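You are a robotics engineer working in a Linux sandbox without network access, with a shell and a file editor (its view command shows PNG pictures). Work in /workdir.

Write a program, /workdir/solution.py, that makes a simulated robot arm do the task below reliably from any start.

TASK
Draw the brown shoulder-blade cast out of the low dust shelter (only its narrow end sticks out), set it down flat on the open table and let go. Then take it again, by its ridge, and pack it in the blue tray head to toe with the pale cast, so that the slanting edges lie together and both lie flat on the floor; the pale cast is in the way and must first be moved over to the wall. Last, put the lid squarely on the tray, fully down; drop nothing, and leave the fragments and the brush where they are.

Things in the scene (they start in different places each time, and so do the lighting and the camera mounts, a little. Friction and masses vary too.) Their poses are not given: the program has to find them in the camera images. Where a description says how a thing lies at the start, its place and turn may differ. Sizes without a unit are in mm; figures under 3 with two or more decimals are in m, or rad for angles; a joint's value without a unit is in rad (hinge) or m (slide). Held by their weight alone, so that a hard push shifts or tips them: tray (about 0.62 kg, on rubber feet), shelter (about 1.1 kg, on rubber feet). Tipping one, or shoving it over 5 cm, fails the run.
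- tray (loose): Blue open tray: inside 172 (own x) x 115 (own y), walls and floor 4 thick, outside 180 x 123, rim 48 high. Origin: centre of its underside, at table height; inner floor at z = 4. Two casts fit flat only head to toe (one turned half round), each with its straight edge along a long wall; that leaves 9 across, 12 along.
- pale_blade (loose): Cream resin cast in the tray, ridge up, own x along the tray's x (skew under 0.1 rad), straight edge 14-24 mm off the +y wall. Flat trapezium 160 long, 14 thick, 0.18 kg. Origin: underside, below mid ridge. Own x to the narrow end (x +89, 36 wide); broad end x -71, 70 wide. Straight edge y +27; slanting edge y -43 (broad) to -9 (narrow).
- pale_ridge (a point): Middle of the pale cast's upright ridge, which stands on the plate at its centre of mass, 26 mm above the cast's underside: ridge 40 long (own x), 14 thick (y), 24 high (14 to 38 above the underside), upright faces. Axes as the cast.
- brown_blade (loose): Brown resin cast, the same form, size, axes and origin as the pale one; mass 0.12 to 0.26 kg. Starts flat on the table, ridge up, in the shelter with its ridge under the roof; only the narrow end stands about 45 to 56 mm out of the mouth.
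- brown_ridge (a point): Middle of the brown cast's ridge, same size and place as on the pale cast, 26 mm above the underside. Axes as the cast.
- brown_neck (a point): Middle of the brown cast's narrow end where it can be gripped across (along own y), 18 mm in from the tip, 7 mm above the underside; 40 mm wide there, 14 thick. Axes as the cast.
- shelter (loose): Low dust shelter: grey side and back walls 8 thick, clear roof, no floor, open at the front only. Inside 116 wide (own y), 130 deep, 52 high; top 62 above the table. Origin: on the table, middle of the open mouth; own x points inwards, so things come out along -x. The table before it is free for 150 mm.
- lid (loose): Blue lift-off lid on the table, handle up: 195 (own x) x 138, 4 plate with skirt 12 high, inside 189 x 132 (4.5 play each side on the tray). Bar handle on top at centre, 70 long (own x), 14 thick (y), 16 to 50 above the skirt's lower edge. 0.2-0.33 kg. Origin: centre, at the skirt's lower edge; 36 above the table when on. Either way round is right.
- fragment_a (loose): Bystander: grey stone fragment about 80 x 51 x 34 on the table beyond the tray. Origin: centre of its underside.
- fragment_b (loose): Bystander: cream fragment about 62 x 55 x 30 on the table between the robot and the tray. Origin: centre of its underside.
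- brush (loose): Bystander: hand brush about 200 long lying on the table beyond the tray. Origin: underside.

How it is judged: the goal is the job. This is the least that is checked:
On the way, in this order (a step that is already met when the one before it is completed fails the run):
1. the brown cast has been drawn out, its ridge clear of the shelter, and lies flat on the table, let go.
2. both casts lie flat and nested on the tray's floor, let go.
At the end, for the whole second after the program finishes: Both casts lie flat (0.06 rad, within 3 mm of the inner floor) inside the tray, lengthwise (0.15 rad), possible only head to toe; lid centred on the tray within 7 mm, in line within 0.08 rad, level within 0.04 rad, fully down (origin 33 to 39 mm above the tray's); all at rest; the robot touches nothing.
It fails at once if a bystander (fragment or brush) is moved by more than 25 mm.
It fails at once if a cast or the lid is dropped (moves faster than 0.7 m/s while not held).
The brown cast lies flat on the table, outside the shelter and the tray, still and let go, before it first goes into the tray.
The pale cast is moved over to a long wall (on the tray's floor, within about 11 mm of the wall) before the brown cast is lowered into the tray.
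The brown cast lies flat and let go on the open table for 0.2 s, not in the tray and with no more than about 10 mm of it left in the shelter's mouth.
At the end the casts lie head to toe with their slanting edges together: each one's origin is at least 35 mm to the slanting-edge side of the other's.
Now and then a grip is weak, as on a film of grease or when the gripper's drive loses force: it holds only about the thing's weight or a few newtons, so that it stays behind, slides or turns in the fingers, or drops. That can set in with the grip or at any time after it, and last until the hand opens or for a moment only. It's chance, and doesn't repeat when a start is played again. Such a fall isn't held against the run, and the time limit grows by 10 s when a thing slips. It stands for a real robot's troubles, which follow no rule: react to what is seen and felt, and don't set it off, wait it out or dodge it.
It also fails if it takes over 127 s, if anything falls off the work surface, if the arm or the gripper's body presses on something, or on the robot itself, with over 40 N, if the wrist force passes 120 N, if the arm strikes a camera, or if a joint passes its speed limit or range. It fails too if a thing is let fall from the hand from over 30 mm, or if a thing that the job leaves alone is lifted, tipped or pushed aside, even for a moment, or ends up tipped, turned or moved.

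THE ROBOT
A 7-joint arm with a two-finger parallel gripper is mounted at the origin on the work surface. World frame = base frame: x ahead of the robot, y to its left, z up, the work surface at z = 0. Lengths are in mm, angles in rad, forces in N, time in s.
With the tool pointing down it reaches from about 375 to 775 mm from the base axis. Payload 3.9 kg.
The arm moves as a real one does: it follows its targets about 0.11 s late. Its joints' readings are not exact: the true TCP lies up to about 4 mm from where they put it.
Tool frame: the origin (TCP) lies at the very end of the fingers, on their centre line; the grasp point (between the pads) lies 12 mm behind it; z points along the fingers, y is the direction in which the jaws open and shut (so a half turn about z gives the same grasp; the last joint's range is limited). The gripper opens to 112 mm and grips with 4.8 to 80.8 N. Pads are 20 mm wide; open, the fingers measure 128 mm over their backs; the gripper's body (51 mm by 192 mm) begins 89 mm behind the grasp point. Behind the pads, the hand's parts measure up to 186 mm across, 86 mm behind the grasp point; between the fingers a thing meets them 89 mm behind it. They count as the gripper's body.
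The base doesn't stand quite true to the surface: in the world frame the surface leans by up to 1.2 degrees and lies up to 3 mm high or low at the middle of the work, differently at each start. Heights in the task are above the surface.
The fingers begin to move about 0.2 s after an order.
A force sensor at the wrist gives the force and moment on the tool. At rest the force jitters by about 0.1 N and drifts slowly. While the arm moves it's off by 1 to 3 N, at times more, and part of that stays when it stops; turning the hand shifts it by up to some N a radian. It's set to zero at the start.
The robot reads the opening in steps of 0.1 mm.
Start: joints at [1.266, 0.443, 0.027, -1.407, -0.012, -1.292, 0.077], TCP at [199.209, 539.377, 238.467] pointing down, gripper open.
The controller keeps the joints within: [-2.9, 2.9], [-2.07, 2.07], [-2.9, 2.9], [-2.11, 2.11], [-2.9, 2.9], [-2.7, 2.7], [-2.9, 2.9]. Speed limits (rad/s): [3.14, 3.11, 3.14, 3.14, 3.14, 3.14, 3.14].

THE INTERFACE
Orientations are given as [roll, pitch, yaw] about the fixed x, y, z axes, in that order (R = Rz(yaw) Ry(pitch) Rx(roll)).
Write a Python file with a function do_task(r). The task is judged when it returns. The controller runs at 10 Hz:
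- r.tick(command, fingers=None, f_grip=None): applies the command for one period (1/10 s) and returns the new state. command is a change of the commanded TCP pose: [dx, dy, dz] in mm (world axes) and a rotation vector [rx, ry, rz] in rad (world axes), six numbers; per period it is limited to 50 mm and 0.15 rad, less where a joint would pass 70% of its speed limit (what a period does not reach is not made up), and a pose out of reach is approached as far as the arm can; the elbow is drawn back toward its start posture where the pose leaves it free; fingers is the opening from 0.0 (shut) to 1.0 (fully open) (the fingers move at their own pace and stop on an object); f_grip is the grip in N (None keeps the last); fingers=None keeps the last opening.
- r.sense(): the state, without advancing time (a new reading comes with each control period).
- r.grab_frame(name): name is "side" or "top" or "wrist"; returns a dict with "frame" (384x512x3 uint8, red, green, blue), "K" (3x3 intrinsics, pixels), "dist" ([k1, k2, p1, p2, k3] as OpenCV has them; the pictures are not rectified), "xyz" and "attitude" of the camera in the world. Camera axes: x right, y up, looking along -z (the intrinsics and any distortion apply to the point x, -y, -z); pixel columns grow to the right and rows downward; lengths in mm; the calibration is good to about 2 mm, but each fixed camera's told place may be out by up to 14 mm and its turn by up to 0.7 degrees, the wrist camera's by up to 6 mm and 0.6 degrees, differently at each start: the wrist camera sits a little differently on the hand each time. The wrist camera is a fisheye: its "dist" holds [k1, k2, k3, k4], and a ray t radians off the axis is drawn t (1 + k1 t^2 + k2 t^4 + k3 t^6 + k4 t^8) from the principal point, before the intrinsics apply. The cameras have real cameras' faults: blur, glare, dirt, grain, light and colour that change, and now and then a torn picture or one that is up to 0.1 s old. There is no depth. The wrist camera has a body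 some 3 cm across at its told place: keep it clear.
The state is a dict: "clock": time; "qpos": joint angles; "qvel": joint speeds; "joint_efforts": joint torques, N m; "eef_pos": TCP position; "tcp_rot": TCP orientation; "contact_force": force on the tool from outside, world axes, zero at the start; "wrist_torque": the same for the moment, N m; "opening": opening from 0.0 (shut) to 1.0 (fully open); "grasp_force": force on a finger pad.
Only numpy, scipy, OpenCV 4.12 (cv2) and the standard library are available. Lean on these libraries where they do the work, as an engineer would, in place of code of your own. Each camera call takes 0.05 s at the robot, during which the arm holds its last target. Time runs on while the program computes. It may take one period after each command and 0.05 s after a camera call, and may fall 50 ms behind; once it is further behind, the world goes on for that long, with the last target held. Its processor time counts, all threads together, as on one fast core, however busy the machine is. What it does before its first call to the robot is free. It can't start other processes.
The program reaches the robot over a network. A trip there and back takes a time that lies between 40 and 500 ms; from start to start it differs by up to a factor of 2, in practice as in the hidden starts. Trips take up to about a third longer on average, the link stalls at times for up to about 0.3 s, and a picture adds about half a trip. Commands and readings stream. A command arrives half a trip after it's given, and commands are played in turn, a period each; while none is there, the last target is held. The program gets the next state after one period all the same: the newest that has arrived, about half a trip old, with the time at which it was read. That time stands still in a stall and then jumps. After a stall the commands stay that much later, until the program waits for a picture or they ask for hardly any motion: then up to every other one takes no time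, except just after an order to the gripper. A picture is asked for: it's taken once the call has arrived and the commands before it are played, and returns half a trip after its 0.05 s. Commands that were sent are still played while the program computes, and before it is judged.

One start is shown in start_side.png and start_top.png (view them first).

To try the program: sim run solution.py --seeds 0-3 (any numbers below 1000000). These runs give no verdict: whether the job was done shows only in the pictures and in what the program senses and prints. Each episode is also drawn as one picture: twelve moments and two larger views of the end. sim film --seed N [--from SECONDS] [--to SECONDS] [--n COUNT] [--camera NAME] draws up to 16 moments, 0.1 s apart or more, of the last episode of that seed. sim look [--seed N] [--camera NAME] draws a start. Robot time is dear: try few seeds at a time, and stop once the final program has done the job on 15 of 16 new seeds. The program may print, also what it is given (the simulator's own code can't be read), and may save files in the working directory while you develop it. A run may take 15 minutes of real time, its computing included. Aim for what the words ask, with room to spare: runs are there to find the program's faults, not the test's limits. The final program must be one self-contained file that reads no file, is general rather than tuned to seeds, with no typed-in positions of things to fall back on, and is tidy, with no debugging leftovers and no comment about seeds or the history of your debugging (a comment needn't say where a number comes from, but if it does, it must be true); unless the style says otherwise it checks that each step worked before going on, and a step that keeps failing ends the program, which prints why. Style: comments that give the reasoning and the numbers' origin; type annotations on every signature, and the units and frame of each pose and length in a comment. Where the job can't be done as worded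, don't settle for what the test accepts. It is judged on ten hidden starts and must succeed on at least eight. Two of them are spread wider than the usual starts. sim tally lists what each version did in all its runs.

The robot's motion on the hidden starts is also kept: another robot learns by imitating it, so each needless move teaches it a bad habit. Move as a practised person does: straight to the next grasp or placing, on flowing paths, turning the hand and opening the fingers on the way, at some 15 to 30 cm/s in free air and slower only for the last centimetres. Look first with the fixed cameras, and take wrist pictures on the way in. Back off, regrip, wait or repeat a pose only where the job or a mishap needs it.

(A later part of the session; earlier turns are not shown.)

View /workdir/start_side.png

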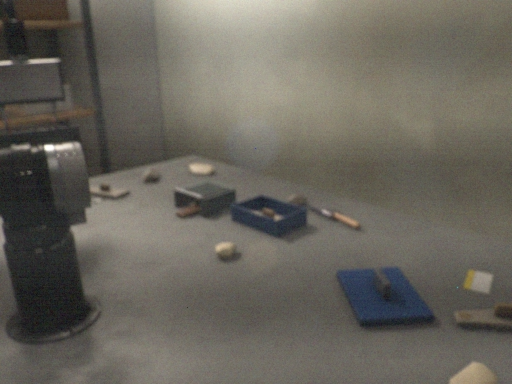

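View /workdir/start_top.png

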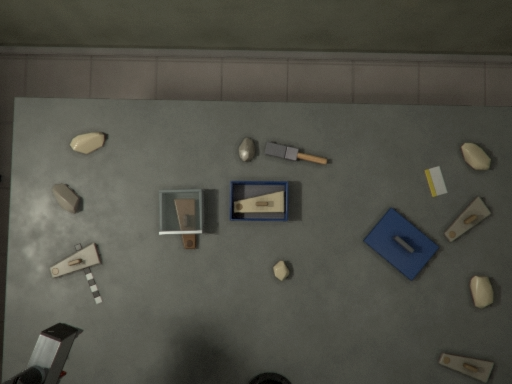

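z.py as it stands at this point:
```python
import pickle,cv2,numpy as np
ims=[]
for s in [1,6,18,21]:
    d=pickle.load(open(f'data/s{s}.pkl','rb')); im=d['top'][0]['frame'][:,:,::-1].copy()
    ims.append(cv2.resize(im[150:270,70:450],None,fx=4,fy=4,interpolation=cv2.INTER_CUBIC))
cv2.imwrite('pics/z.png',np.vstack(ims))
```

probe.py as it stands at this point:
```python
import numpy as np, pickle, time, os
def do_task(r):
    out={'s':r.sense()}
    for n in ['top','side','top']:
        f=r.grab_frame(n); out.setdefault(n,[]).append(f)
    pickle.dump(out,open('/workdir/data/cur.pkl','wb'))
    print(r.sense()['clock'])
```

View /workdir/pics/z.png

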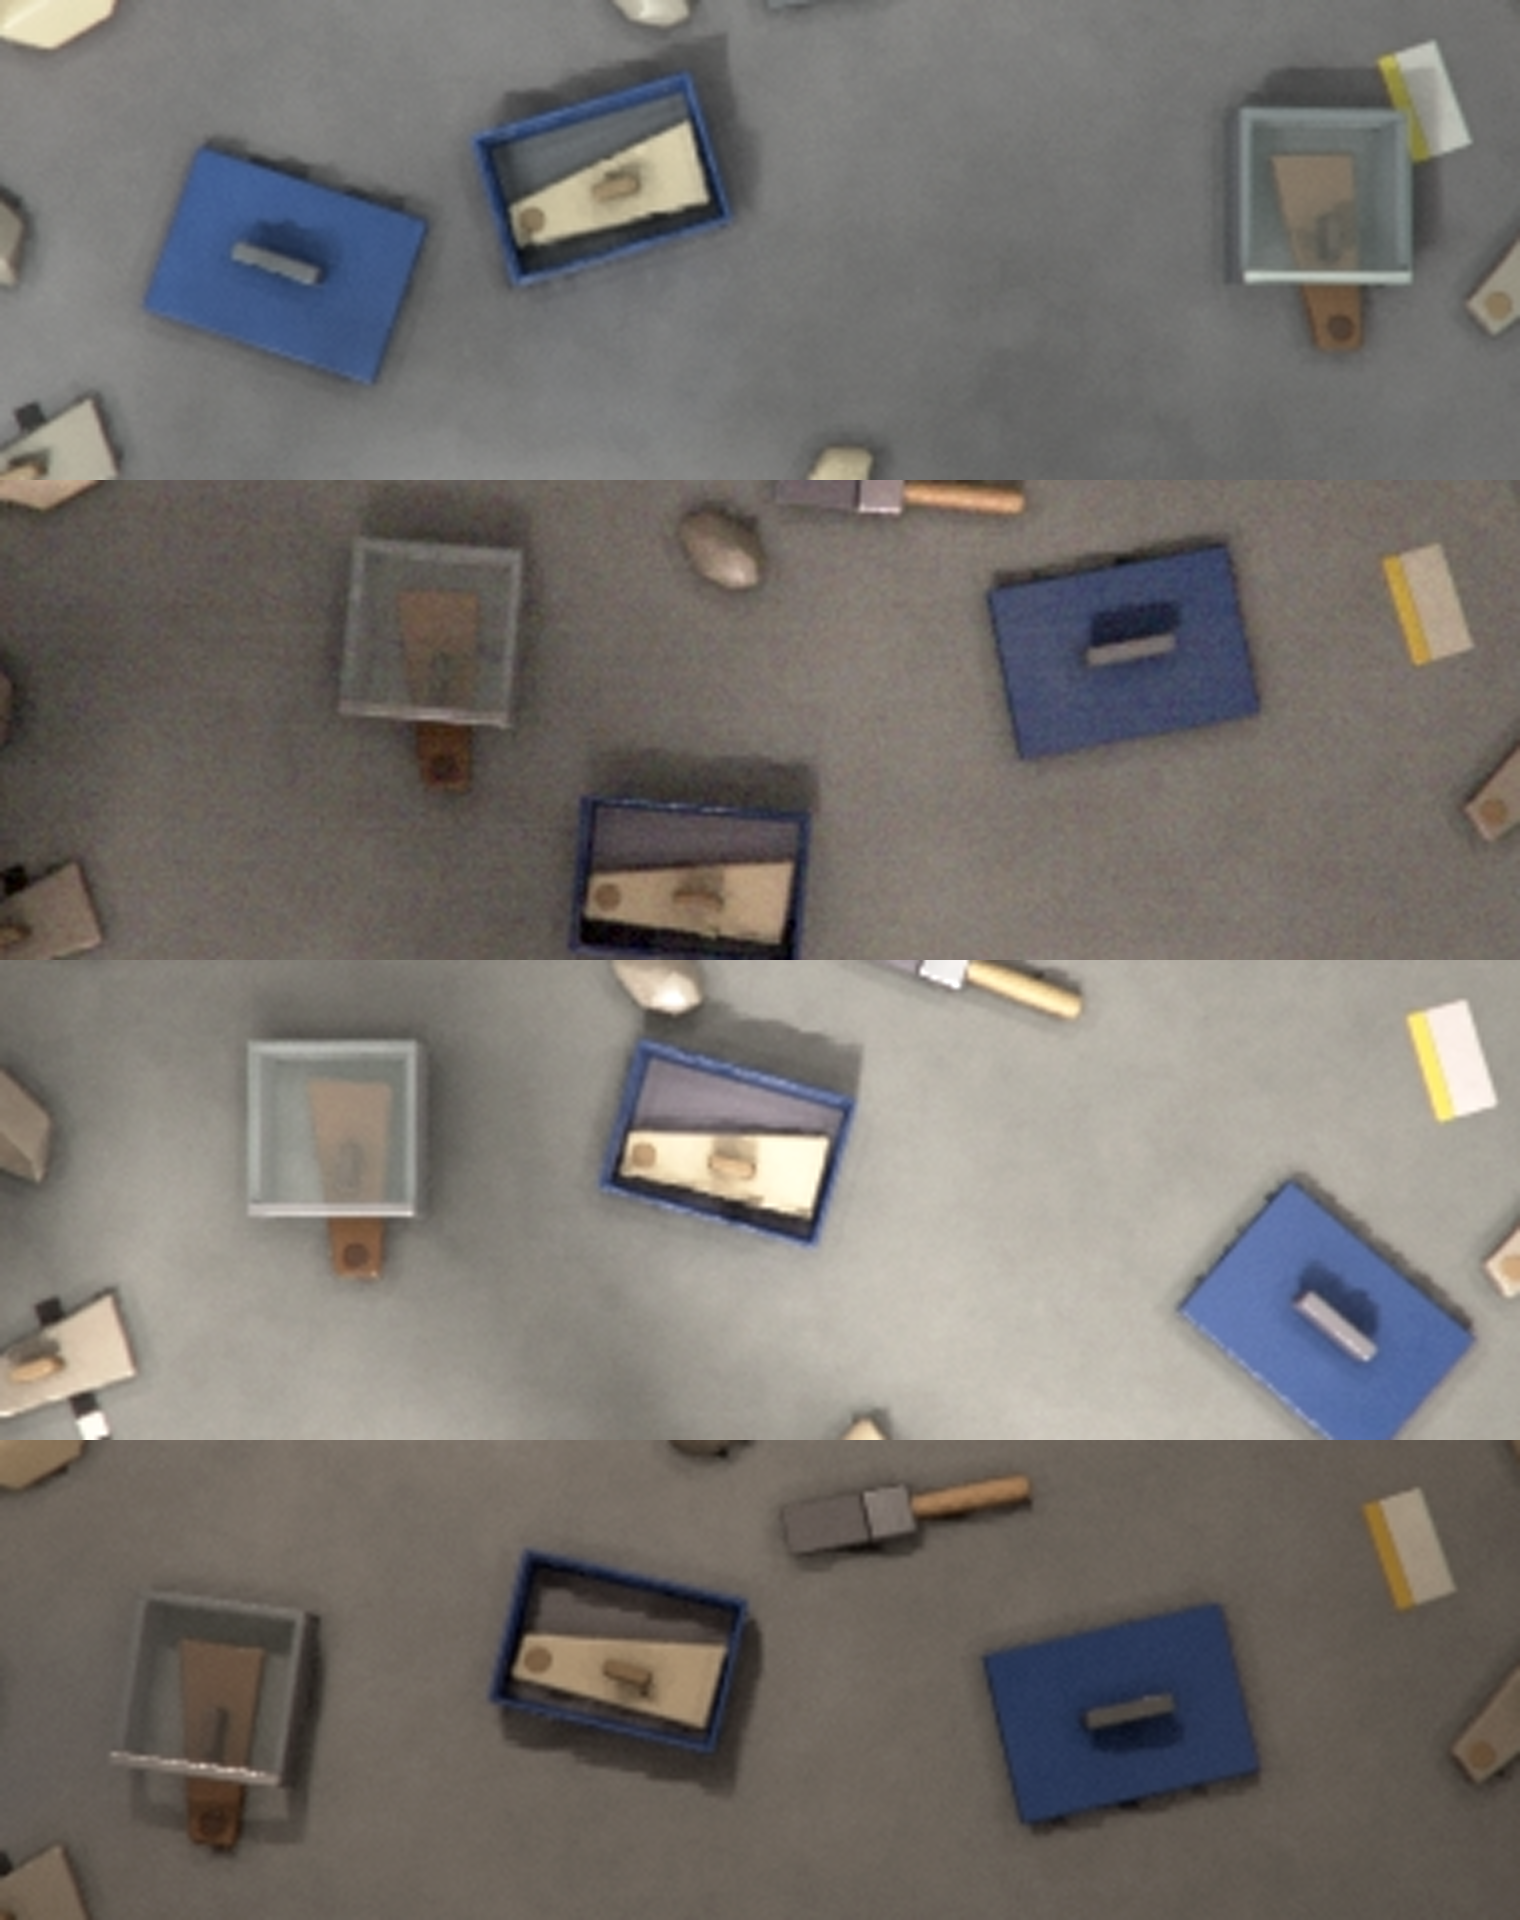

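```bash
cd /workdir; cat > v0.py <<'E'
import numpy as np, cv2, pickle, time
from scipy.spatial.transform import Rotation as Rot
cv2.setNumThreads(1)
def pose(xyz,rpy):
    T=np.eye(4); T[:3,:3]=Rot.from_euler('xyz',rpy).as_matrix(); T[:3,3]=xyz; return T
def project(f,P):
    T=pose(f['xyz'],f['attitude']); p=(P-T[:3,3])@T[:3,:3]*[1,-1,-1]
    K=f['K'];d=f['dist']
    if len(d)==4:
        rho=np.hypot(p[...,0],p[...,1]);t=np.arctan2(rho,p[...,2]);s=t*(1+d[0]*t**2+d[1]*t**4+d[2]*t**6+d[3]*t**8)/np.maximum(rho,1e-9)
    else:
        r2=(p[...,0]**2+p[...,1]**2)/p[...,2]**2; s=(1+d[0]*r2)/p[...,2]
    return np.stack([K[0,0]*p[...,0]*s+K[0,2],K[1,1]*p[...,1]*s+K[1,2]],-1)
CELL=4
xs=np.arange(200,900,CELL);ys=np.arange(-700,700,CELL)
def plan(f,img,z):
    X,Y=np.meshgrid(xs,ys); uv=project(f,np.stack([X,Y,X*0+z],-1).astype(float)).astype(np.float32)
    return cv2.remap(img,uv[...,0],uv[...,1],cv2.INTER_LINEAR,borderMode=cv2.BORDER_REPLICATE)
def feats(f):
    im=cv2.GaussianBlur(f['frame'].astype(np.float32),(0,0),0.7)
    med=np.median(plan(f,im,0).reshape(-1,3),0)
    L=np.log(im/med+0.15)
    return L[...,2]-0.5*(L[...,0]+L[...,1]), L[...,0]-0.5*(L[...,1]+L[...,2]), L.mean(-1)
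def rect(x0,x1,y0,y1): return np.array([[x0,y0],[x1,y0],[x1,y1],[x0,y1]],float)
CAST=np.array([[-71,-43],[89,-9],[89,27],[-71,27]],float)
def search(img,layers,yaws,n=36):
    best=(-1e9,)
    for a in yaws:
        t=np.zeros((2*n+1,2*n+1),np.float32);R=np.array([[np.cos(a),-np.sin(a)],[np.sin(a),np.cos(a)]])
        for poly,v in layers: cv2.fillConvexPoly(t,np.round((poly@R.T/CELL+n)*16).astype(np.int32),v,shift=4)
        t=np.where(t>0,1/(t>0).sum(),np.where(t<0,-1/(t<0).sum(),0)).astype(np.float32)
        s=cv2.matchTemplate(img,t,cv2.TM_CCORR); _,m,_,(i,j)=cv2.minMaxLoc(s)
        if m>best[0]: best=(m,xs[i+n],ys[j+n],a)
    return best
def grow(p,d):
    c=p.mean(0); return p+np.sign(p-c)*d
def coarse(f):
    b,rd,l=feats(f)
    B=np.clip(b,0,.4)
    lid=search(plan(f,B,16),[(rect(-108,108,-80,80),-1),(rect(-95,95,-67,67),1)],np.arange(0,np.pi,.08))
    tray=search(plan(f,B,48),[(rect(-104,104,-75,75),-1),(rect(-89,89,-60,60),1),(rect(-80,80,-52,52),-1)],np.arange(0,np.pi,.06))
    br=search(plan(f,np.clip(rd,0,.3),14),[(grow(CAST,14),-1),(CAST,1)],np.arange(0,2*np.pi,.08))
    return lid,tray,br
if __name__=='__main__':
  ims=[]
  for s in range(24):
    f=pickle.load(open(f'data/s{s}.pkl','rb'))['top'][0]
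    t=time.time();res=coarse(f);print(s,[np.round(x,2).tolist() for x in res],round(time.time()-t,2))
    b,rd,l=feats(f)
    im=cv2.cvtColor(np.clip(rd*400+60,0,255).astype(np.uint8),cv2.COLOR_GRAY2BGR)
    for (m,x,y,a),p,z in zip(res,[rect(-97,97,-69,69),rect(-90,90,-61,61),CAST],[16,48,14]):
        P=np.c_[p,np.full(4,z)]@pose([0,0,0],[0,0,a])[:3,:3].T+[x,y,0]
        cv2.polylines(im,[project(f,P).round().astype(np.int32)],True,(0,0,255))
    ims.append(im[110:310])
  cv2.imwrite('pics/z.png',np.vstack([np.hstack(ims[i*3:i*3+3]) for i in range(8)]))
E
python3 v0.py
```

View /workdir/pics/z.png

```text
0 [[0.26, 652.0, 308.0, 0.48], [0.27, 488.0, 60.0, 1.26], [0.16, 612.0, -280.0, 3.12]] 0.12
1 [[0.29, 576.0, 432.0, 1.28], [0.26, 636.0, 172.0, 1.86], [0.12, 576.0, -400.0, 3.2]] 0.11
2 [[0.29, 548.0, 260.0, 2.4], [0.26, 504.0, -108.0, 1.32], [0.16, 664.0, -244.0, 2.96]] 0.11
3 [[0.3, 488.0, 352.0, 0.4], [0.28, 632.0, -88.0, 1.62], [0.16, 584.0, -288.0, 2.88]] 0.11
4 [[0.31, 520.0, 248.0, 1.28], [0.25, 516.0, -4.0, 1.32], [0.16, 580.0, -284.0, 3.04]] 0.11
5 [[0.31, 640.0, -284.0, 1.44], [0.24, 496.0, 112.0, 1.44], [0.12, 476.0, 108.0, 1.44]] 0.11
6 [[0.29, 656.0, -280.0, 1.76], [0.2, 468.0, 64.0, 1.5], [0.12, 624.0, 268.0, 3.12]] 0.11
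7 [[0.3, 648.0, 240.0, 1.52], [0.26, 604.0, -72.0, 1.44], [0.15, 576.0, -380.0, 3.2]] 0.11
8 [[0.3, 580.0, -268.0, 0.32], [0.27, 552.0, -16.0, 1.74], [0.17, 556.0, 408.0, 3.2]] 0.11
9 [[0.28, 540.0, -392.0, 1.76], [0.24, 512.0, 88.0, 1.74], [0.11, 640.0, 372.0, 3.28]] 0.11
10 [[0.29, 632.0, 212.0, 2.8], [0.24, 588.0, -4.0, 1.32], [0.15, 668.0, -212.0, 3.2]] 0.1
11 [[0.28, 504.0, -424.0, 0.4], [0.16, 492.0, -116.0, 1.32], [0.11, 484.0, 260.0, 3.04]] 0.11
12 [[0.3, 604.0, 328.0, 1.04], [0.24, 612.0, 76.0, 1.38], [0.14, 584.0, -236.0, 2.96]] 0.11
13 [[0.24, 628.0, 272.0, 2.0], [0.24, 596.0, -76.0, 1.44], [0.17, 640.0, -348.0, 2.88]] 0.11
14 [[0.3, 640.0, -260.0, 1.36], [0.25, 672.0, -16.0, 1.8], [0.13, 568.0, 256.0, 3.2]] 0.11
15 [[0.31, 480.0, -216.0, 1.36], [0.27, 484.0, 64.0, 1.32], [0.14, 628.0, 276.0, 3.04]] 0.11
16 [[0.28, 556.0, 320.0, 2.72], [0.27, 624.0, -12.0, 1.5], [0.14, 492.0, -272.0, 3.36]] 0.11
17 [[0.29, 560.0, -304.0, 2.0], [0.23, 464.0, -64.0, 1.5], [0.13, 616.0, 220.0, 3.12]] 0.11
18 [[0.31, 488.0, -404.0, 0.88], [0.2, 620.0, 76.0, 1.32], [0.1, 592.0, 380.0, 3.12]] 0.11
19 [[0.17, 508.0, -380.0, 0.24], [0.25, 476.0, 84.0, 1.32], [0.16, 636.0, 232.0, 3.12]] 0.1
20 [[0.27, 644.0, -292.0, 2.08], [0.27, 512.0, 0.0, 1.56], [0.15, 560.0, 284.0, 3.36]] 0.11
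21 [[0.29, 584.0, -264.0, 1.76], [0.31, 640.0, 136.0, 1.32], [0.15, 584.0, 460.0, 2.96]] 0.11
22 [[0.3, 620.0, -268.0, 1.28], [0.24, 588.0, -32.0, 1.68], [0.16, 668.0, 228.0, 3.28]] 0.1
23 [[0.3, 520.0, 324.0, 0.48], [0.22, 696.0, -4.0, 1.32], [0.15, 636.0, -296.0, 2.96]] 0.11
```

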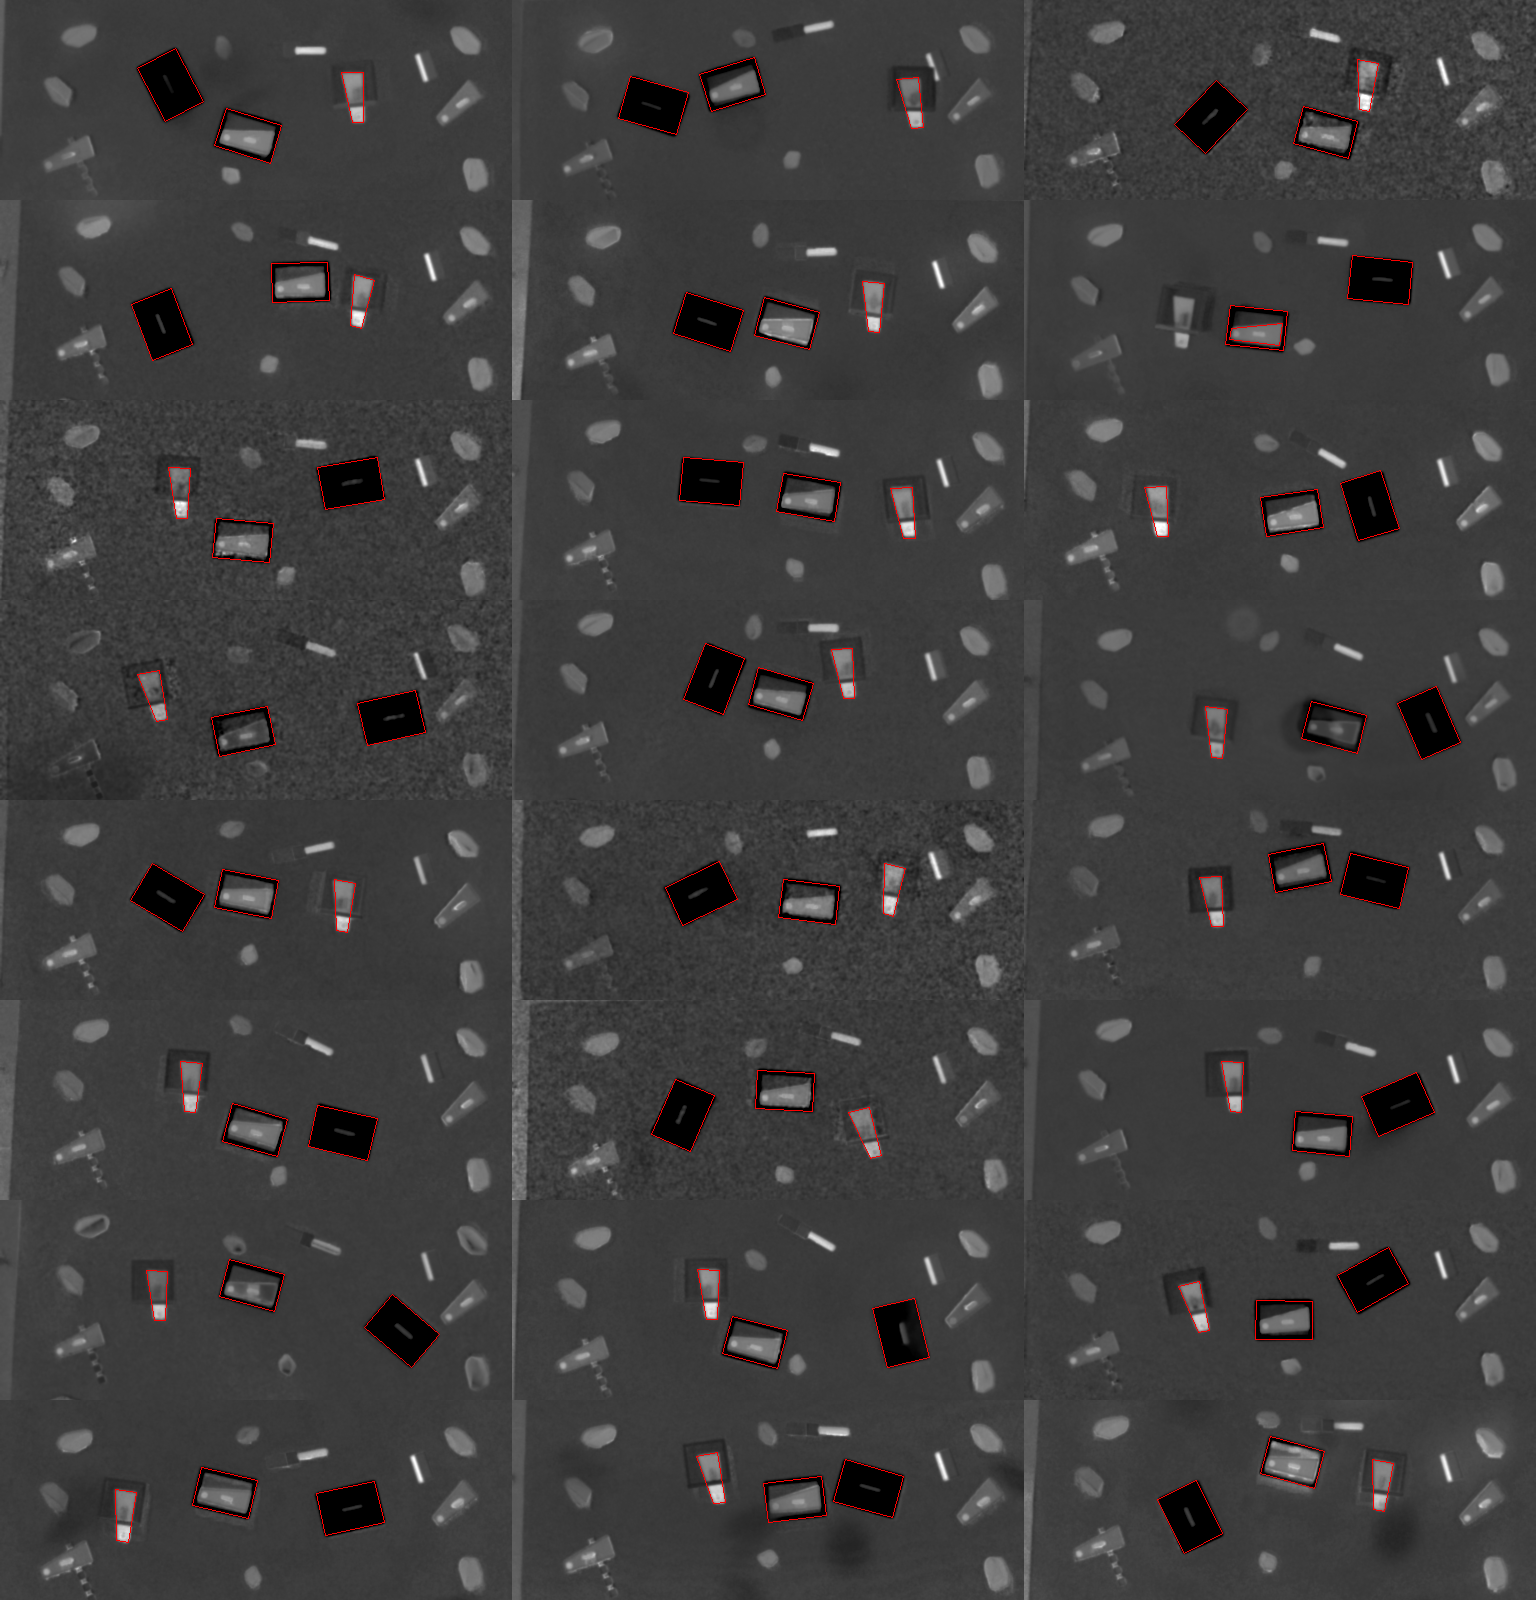

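```bash
cd /workdir; cat > p2_body.py <<'E'

def do_task(r):
    out={'pics':[],'log':[]}
    s=r.sense(); cur=np.r_[s['eef_pos'],s['tcp_rot'][2]]
    def tick(d,fi=None):
        s=r.tick([*d[:3],0,0,d[3]],fi); out['log'].append((cur.copy(),fi,s)); return s
    def go(t,fi=None,v=250,wait=2):
        nonlocal cur
        t=np.array(t,float);a=cur.copy();n=int(max(np.linalg.norm(t[:3]-a[:3])/v*15,abs(t[3]-a[3])/.08,3))+1
        for i in range(1,n+1):
            u=i/n;p=a+(t-a)*(3*u*u-2*u**3);d=p-cur;cur=p;tick(d,fi)
        for i in range(wait): tick(np.zeros(4))
    def pic(tag,n='wrist'):
        f=r.grab_frame(n); f['tag']=tag; f['s']=r.sense(); f['cmd']=cur.copy(); out['pics'].append(f); return f
    f=pic('top','top'); lid,tray,br=coarse(f); out['coarse']=(lid,tray,br)
    pic('start')
    go([tray[1],tray[2],130,tray[3]]); pic('tray130')
    go([tray[1],tray[2],80,tray[3]],.3,wait=8); pic('tray80'); pic('side','side')
    a=br[3]-np.pi; nx,ny=br[1]-71*np.cos(a),br[2]-71*np.sin(a)
    go([nx,ny,130,a],.6); pic('neck130')
    go([nx,ny,75,a],.6); pic('neck75')
    go([nx-70,ny,75,a],0); go([nx-70,ny,12,a]); pic('low'); f0=r.sense()['contact_force'][2]
    for i in range(80):
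        cur=cur+[0,0,-.3,0]; s=tick(np.array([0,0,-.3,0]))
        if s['contact_force'][2]-f0>4: break
    for i in range(6): s=tick(np.zeros(4))
    for c,fi,s in out['log'][-16:]: print(c[2].round(2),s['clock'],s['eef_pos'][2].round(2),s['contact_force'].round(1))
    go([nx-70,ny,130,a],1)
    a=lid[3] if lid[3]<2.2 else lid[3]-np.pi
    go([lid[1],lid[2],130,a],.4); pic('lid130')
    pickle.dump(out,open('/workdir/data/cur.pkl','wb'))
E
sed '/^if __name__/,$d' v0.py > p2.py; cat p2_body.py >> p2.py
for s in 0 6; do sim run p2.py --seeds $s; mv data/cur.pkl data/w$s.pkl; done
cat > z.py <<'E'
import pickle,cv2,numpy as np,sys
d=pickle.load(open(sys.argv[1],'rb'))
ims=[cv2.resize(f['frame'][30:290,90:430,::-1],None,fx=2.6,fy=2.6,interpolation=cv2.INTER_CUBIC) for f in d['pics'] if f['tag'] in('tray130','tray80','neck130','neck75','low','lid130')]
cv2.imwrite(sys.argv[2],np.vstack([np.hstack(ims[i*2:i*2+2]) for i in range(3)]))
E
python3 z.py data/w0.pkl pics/z.png;python3 z.py data/w6.pkl pics/z2.png
```

View /workdir/pics/z.png

View /workdir/pics/z2.png

```text
seed 0: ran (26.18 s, 0.14 s of it while the program computed)
  peaks (forces smoothed over 0.04 s; joint_speed as a share of its limit): {'wrist_N': 34.07, 'joint_speed': 0.18}
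  printed:
    -1.2 17.5333 0.81 [ 6.5 -6.8 -0.4]
    -1.5 17.6333 0.42 [ 6.4 -6.7 -0.3]
    -1.8 17.7417 0.08 [ 6.1 -6.9 -0.1]
    -2.1 17.8167 -0.15 [ 6.2 -6.9 -0.1]
    -2.4 17.9333 -0.49 [ 6.3 -6.6 -0. ]
    -2.7 18.0417 -0.84 [ 6.4 -6.7 -0. ]
    -3.0 18.1417 -1.15 [ 6.3 -6.8  0.1]
    -3.3 18.2417 -1.42 [ 6.3 -6.9 -0.2]
    -3.6 18.3083 -1.64 [ 6.4 -6.9  0.1]
    -3.9 18.4333 -1.74 [ 5.4 -5.8  4.7]
    -3.9 18.5417 -1.75 [ 4.5 -5.   7.5]
    -3.9 18.625 -1.81 [ 5.  -5.  10.9]
    -3.9 18.7417 -1.8 [ 3.9 -4.1 14. ]
    -3.9 18.8417 -1.82 [ 2.9 -3.3 16.3]
    -3.9 18.9167 -1.82 [ 3.7 -3.3 19.9]
    -3.9 19.025 -1.85 [ 2.8 -2.6 22.3]
seed 0 drawn, picture: /workdir/pics/film_25_0.png
1 run
seed 6: ran (24.99 s, 0.15 s of it while the program computed)
  peaks (forces smoothed over 0.04 s; joint_speed as a share of its limit): {'wrist_N': 40.13, 'joint_speed': 0.41}
  printed:
    3.3 16.5667 5.86 [ 3.  -4.6  0.1]
    3.0 16.6667 5.64 [ 3.  -4.7  0.1]
    2.7 16.7917 5.3 [ 3.  -4.6  0.1]
    2.4 16.875 5.12 [ 2.9 -4.4  0.2]
    2.1 16.9833 4.85 [ 2.9 -4.7  0.1]
    1.8 17.05 4.7 [ 2.8 -4.7  0.1]
    1.5 17.05 4.7 [ 2.8 -4.7  0.1]
    1.2 17.2583 4.27 [ 2.8 -4.5  0.1]
    0.9 17.3833 3.99 [ 2.7 -4.6  1. ]
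    0.6 17.4917 3.91 [ 1.6 -4.7  6.9]
    0.6 17.5833 3.87 [ 0.  -5.  12.3]
    0.6 17.6917 3.82 [-2.  -5.2 19. ]
    0.6 17.7917 3.79 [-3.6 -5.7 25.3]
    0.6 17.8917 3.76 [-5.3 -6.1 31.5]
    0.6 17.9833 3.71 [-7.  -6.3 37.2]
    0.6 18.0667 3.74 [-7.2 -6.6 36.6]
seed 6 drawn, picture: /workdir/pics/film_26_6.png
1 run
```

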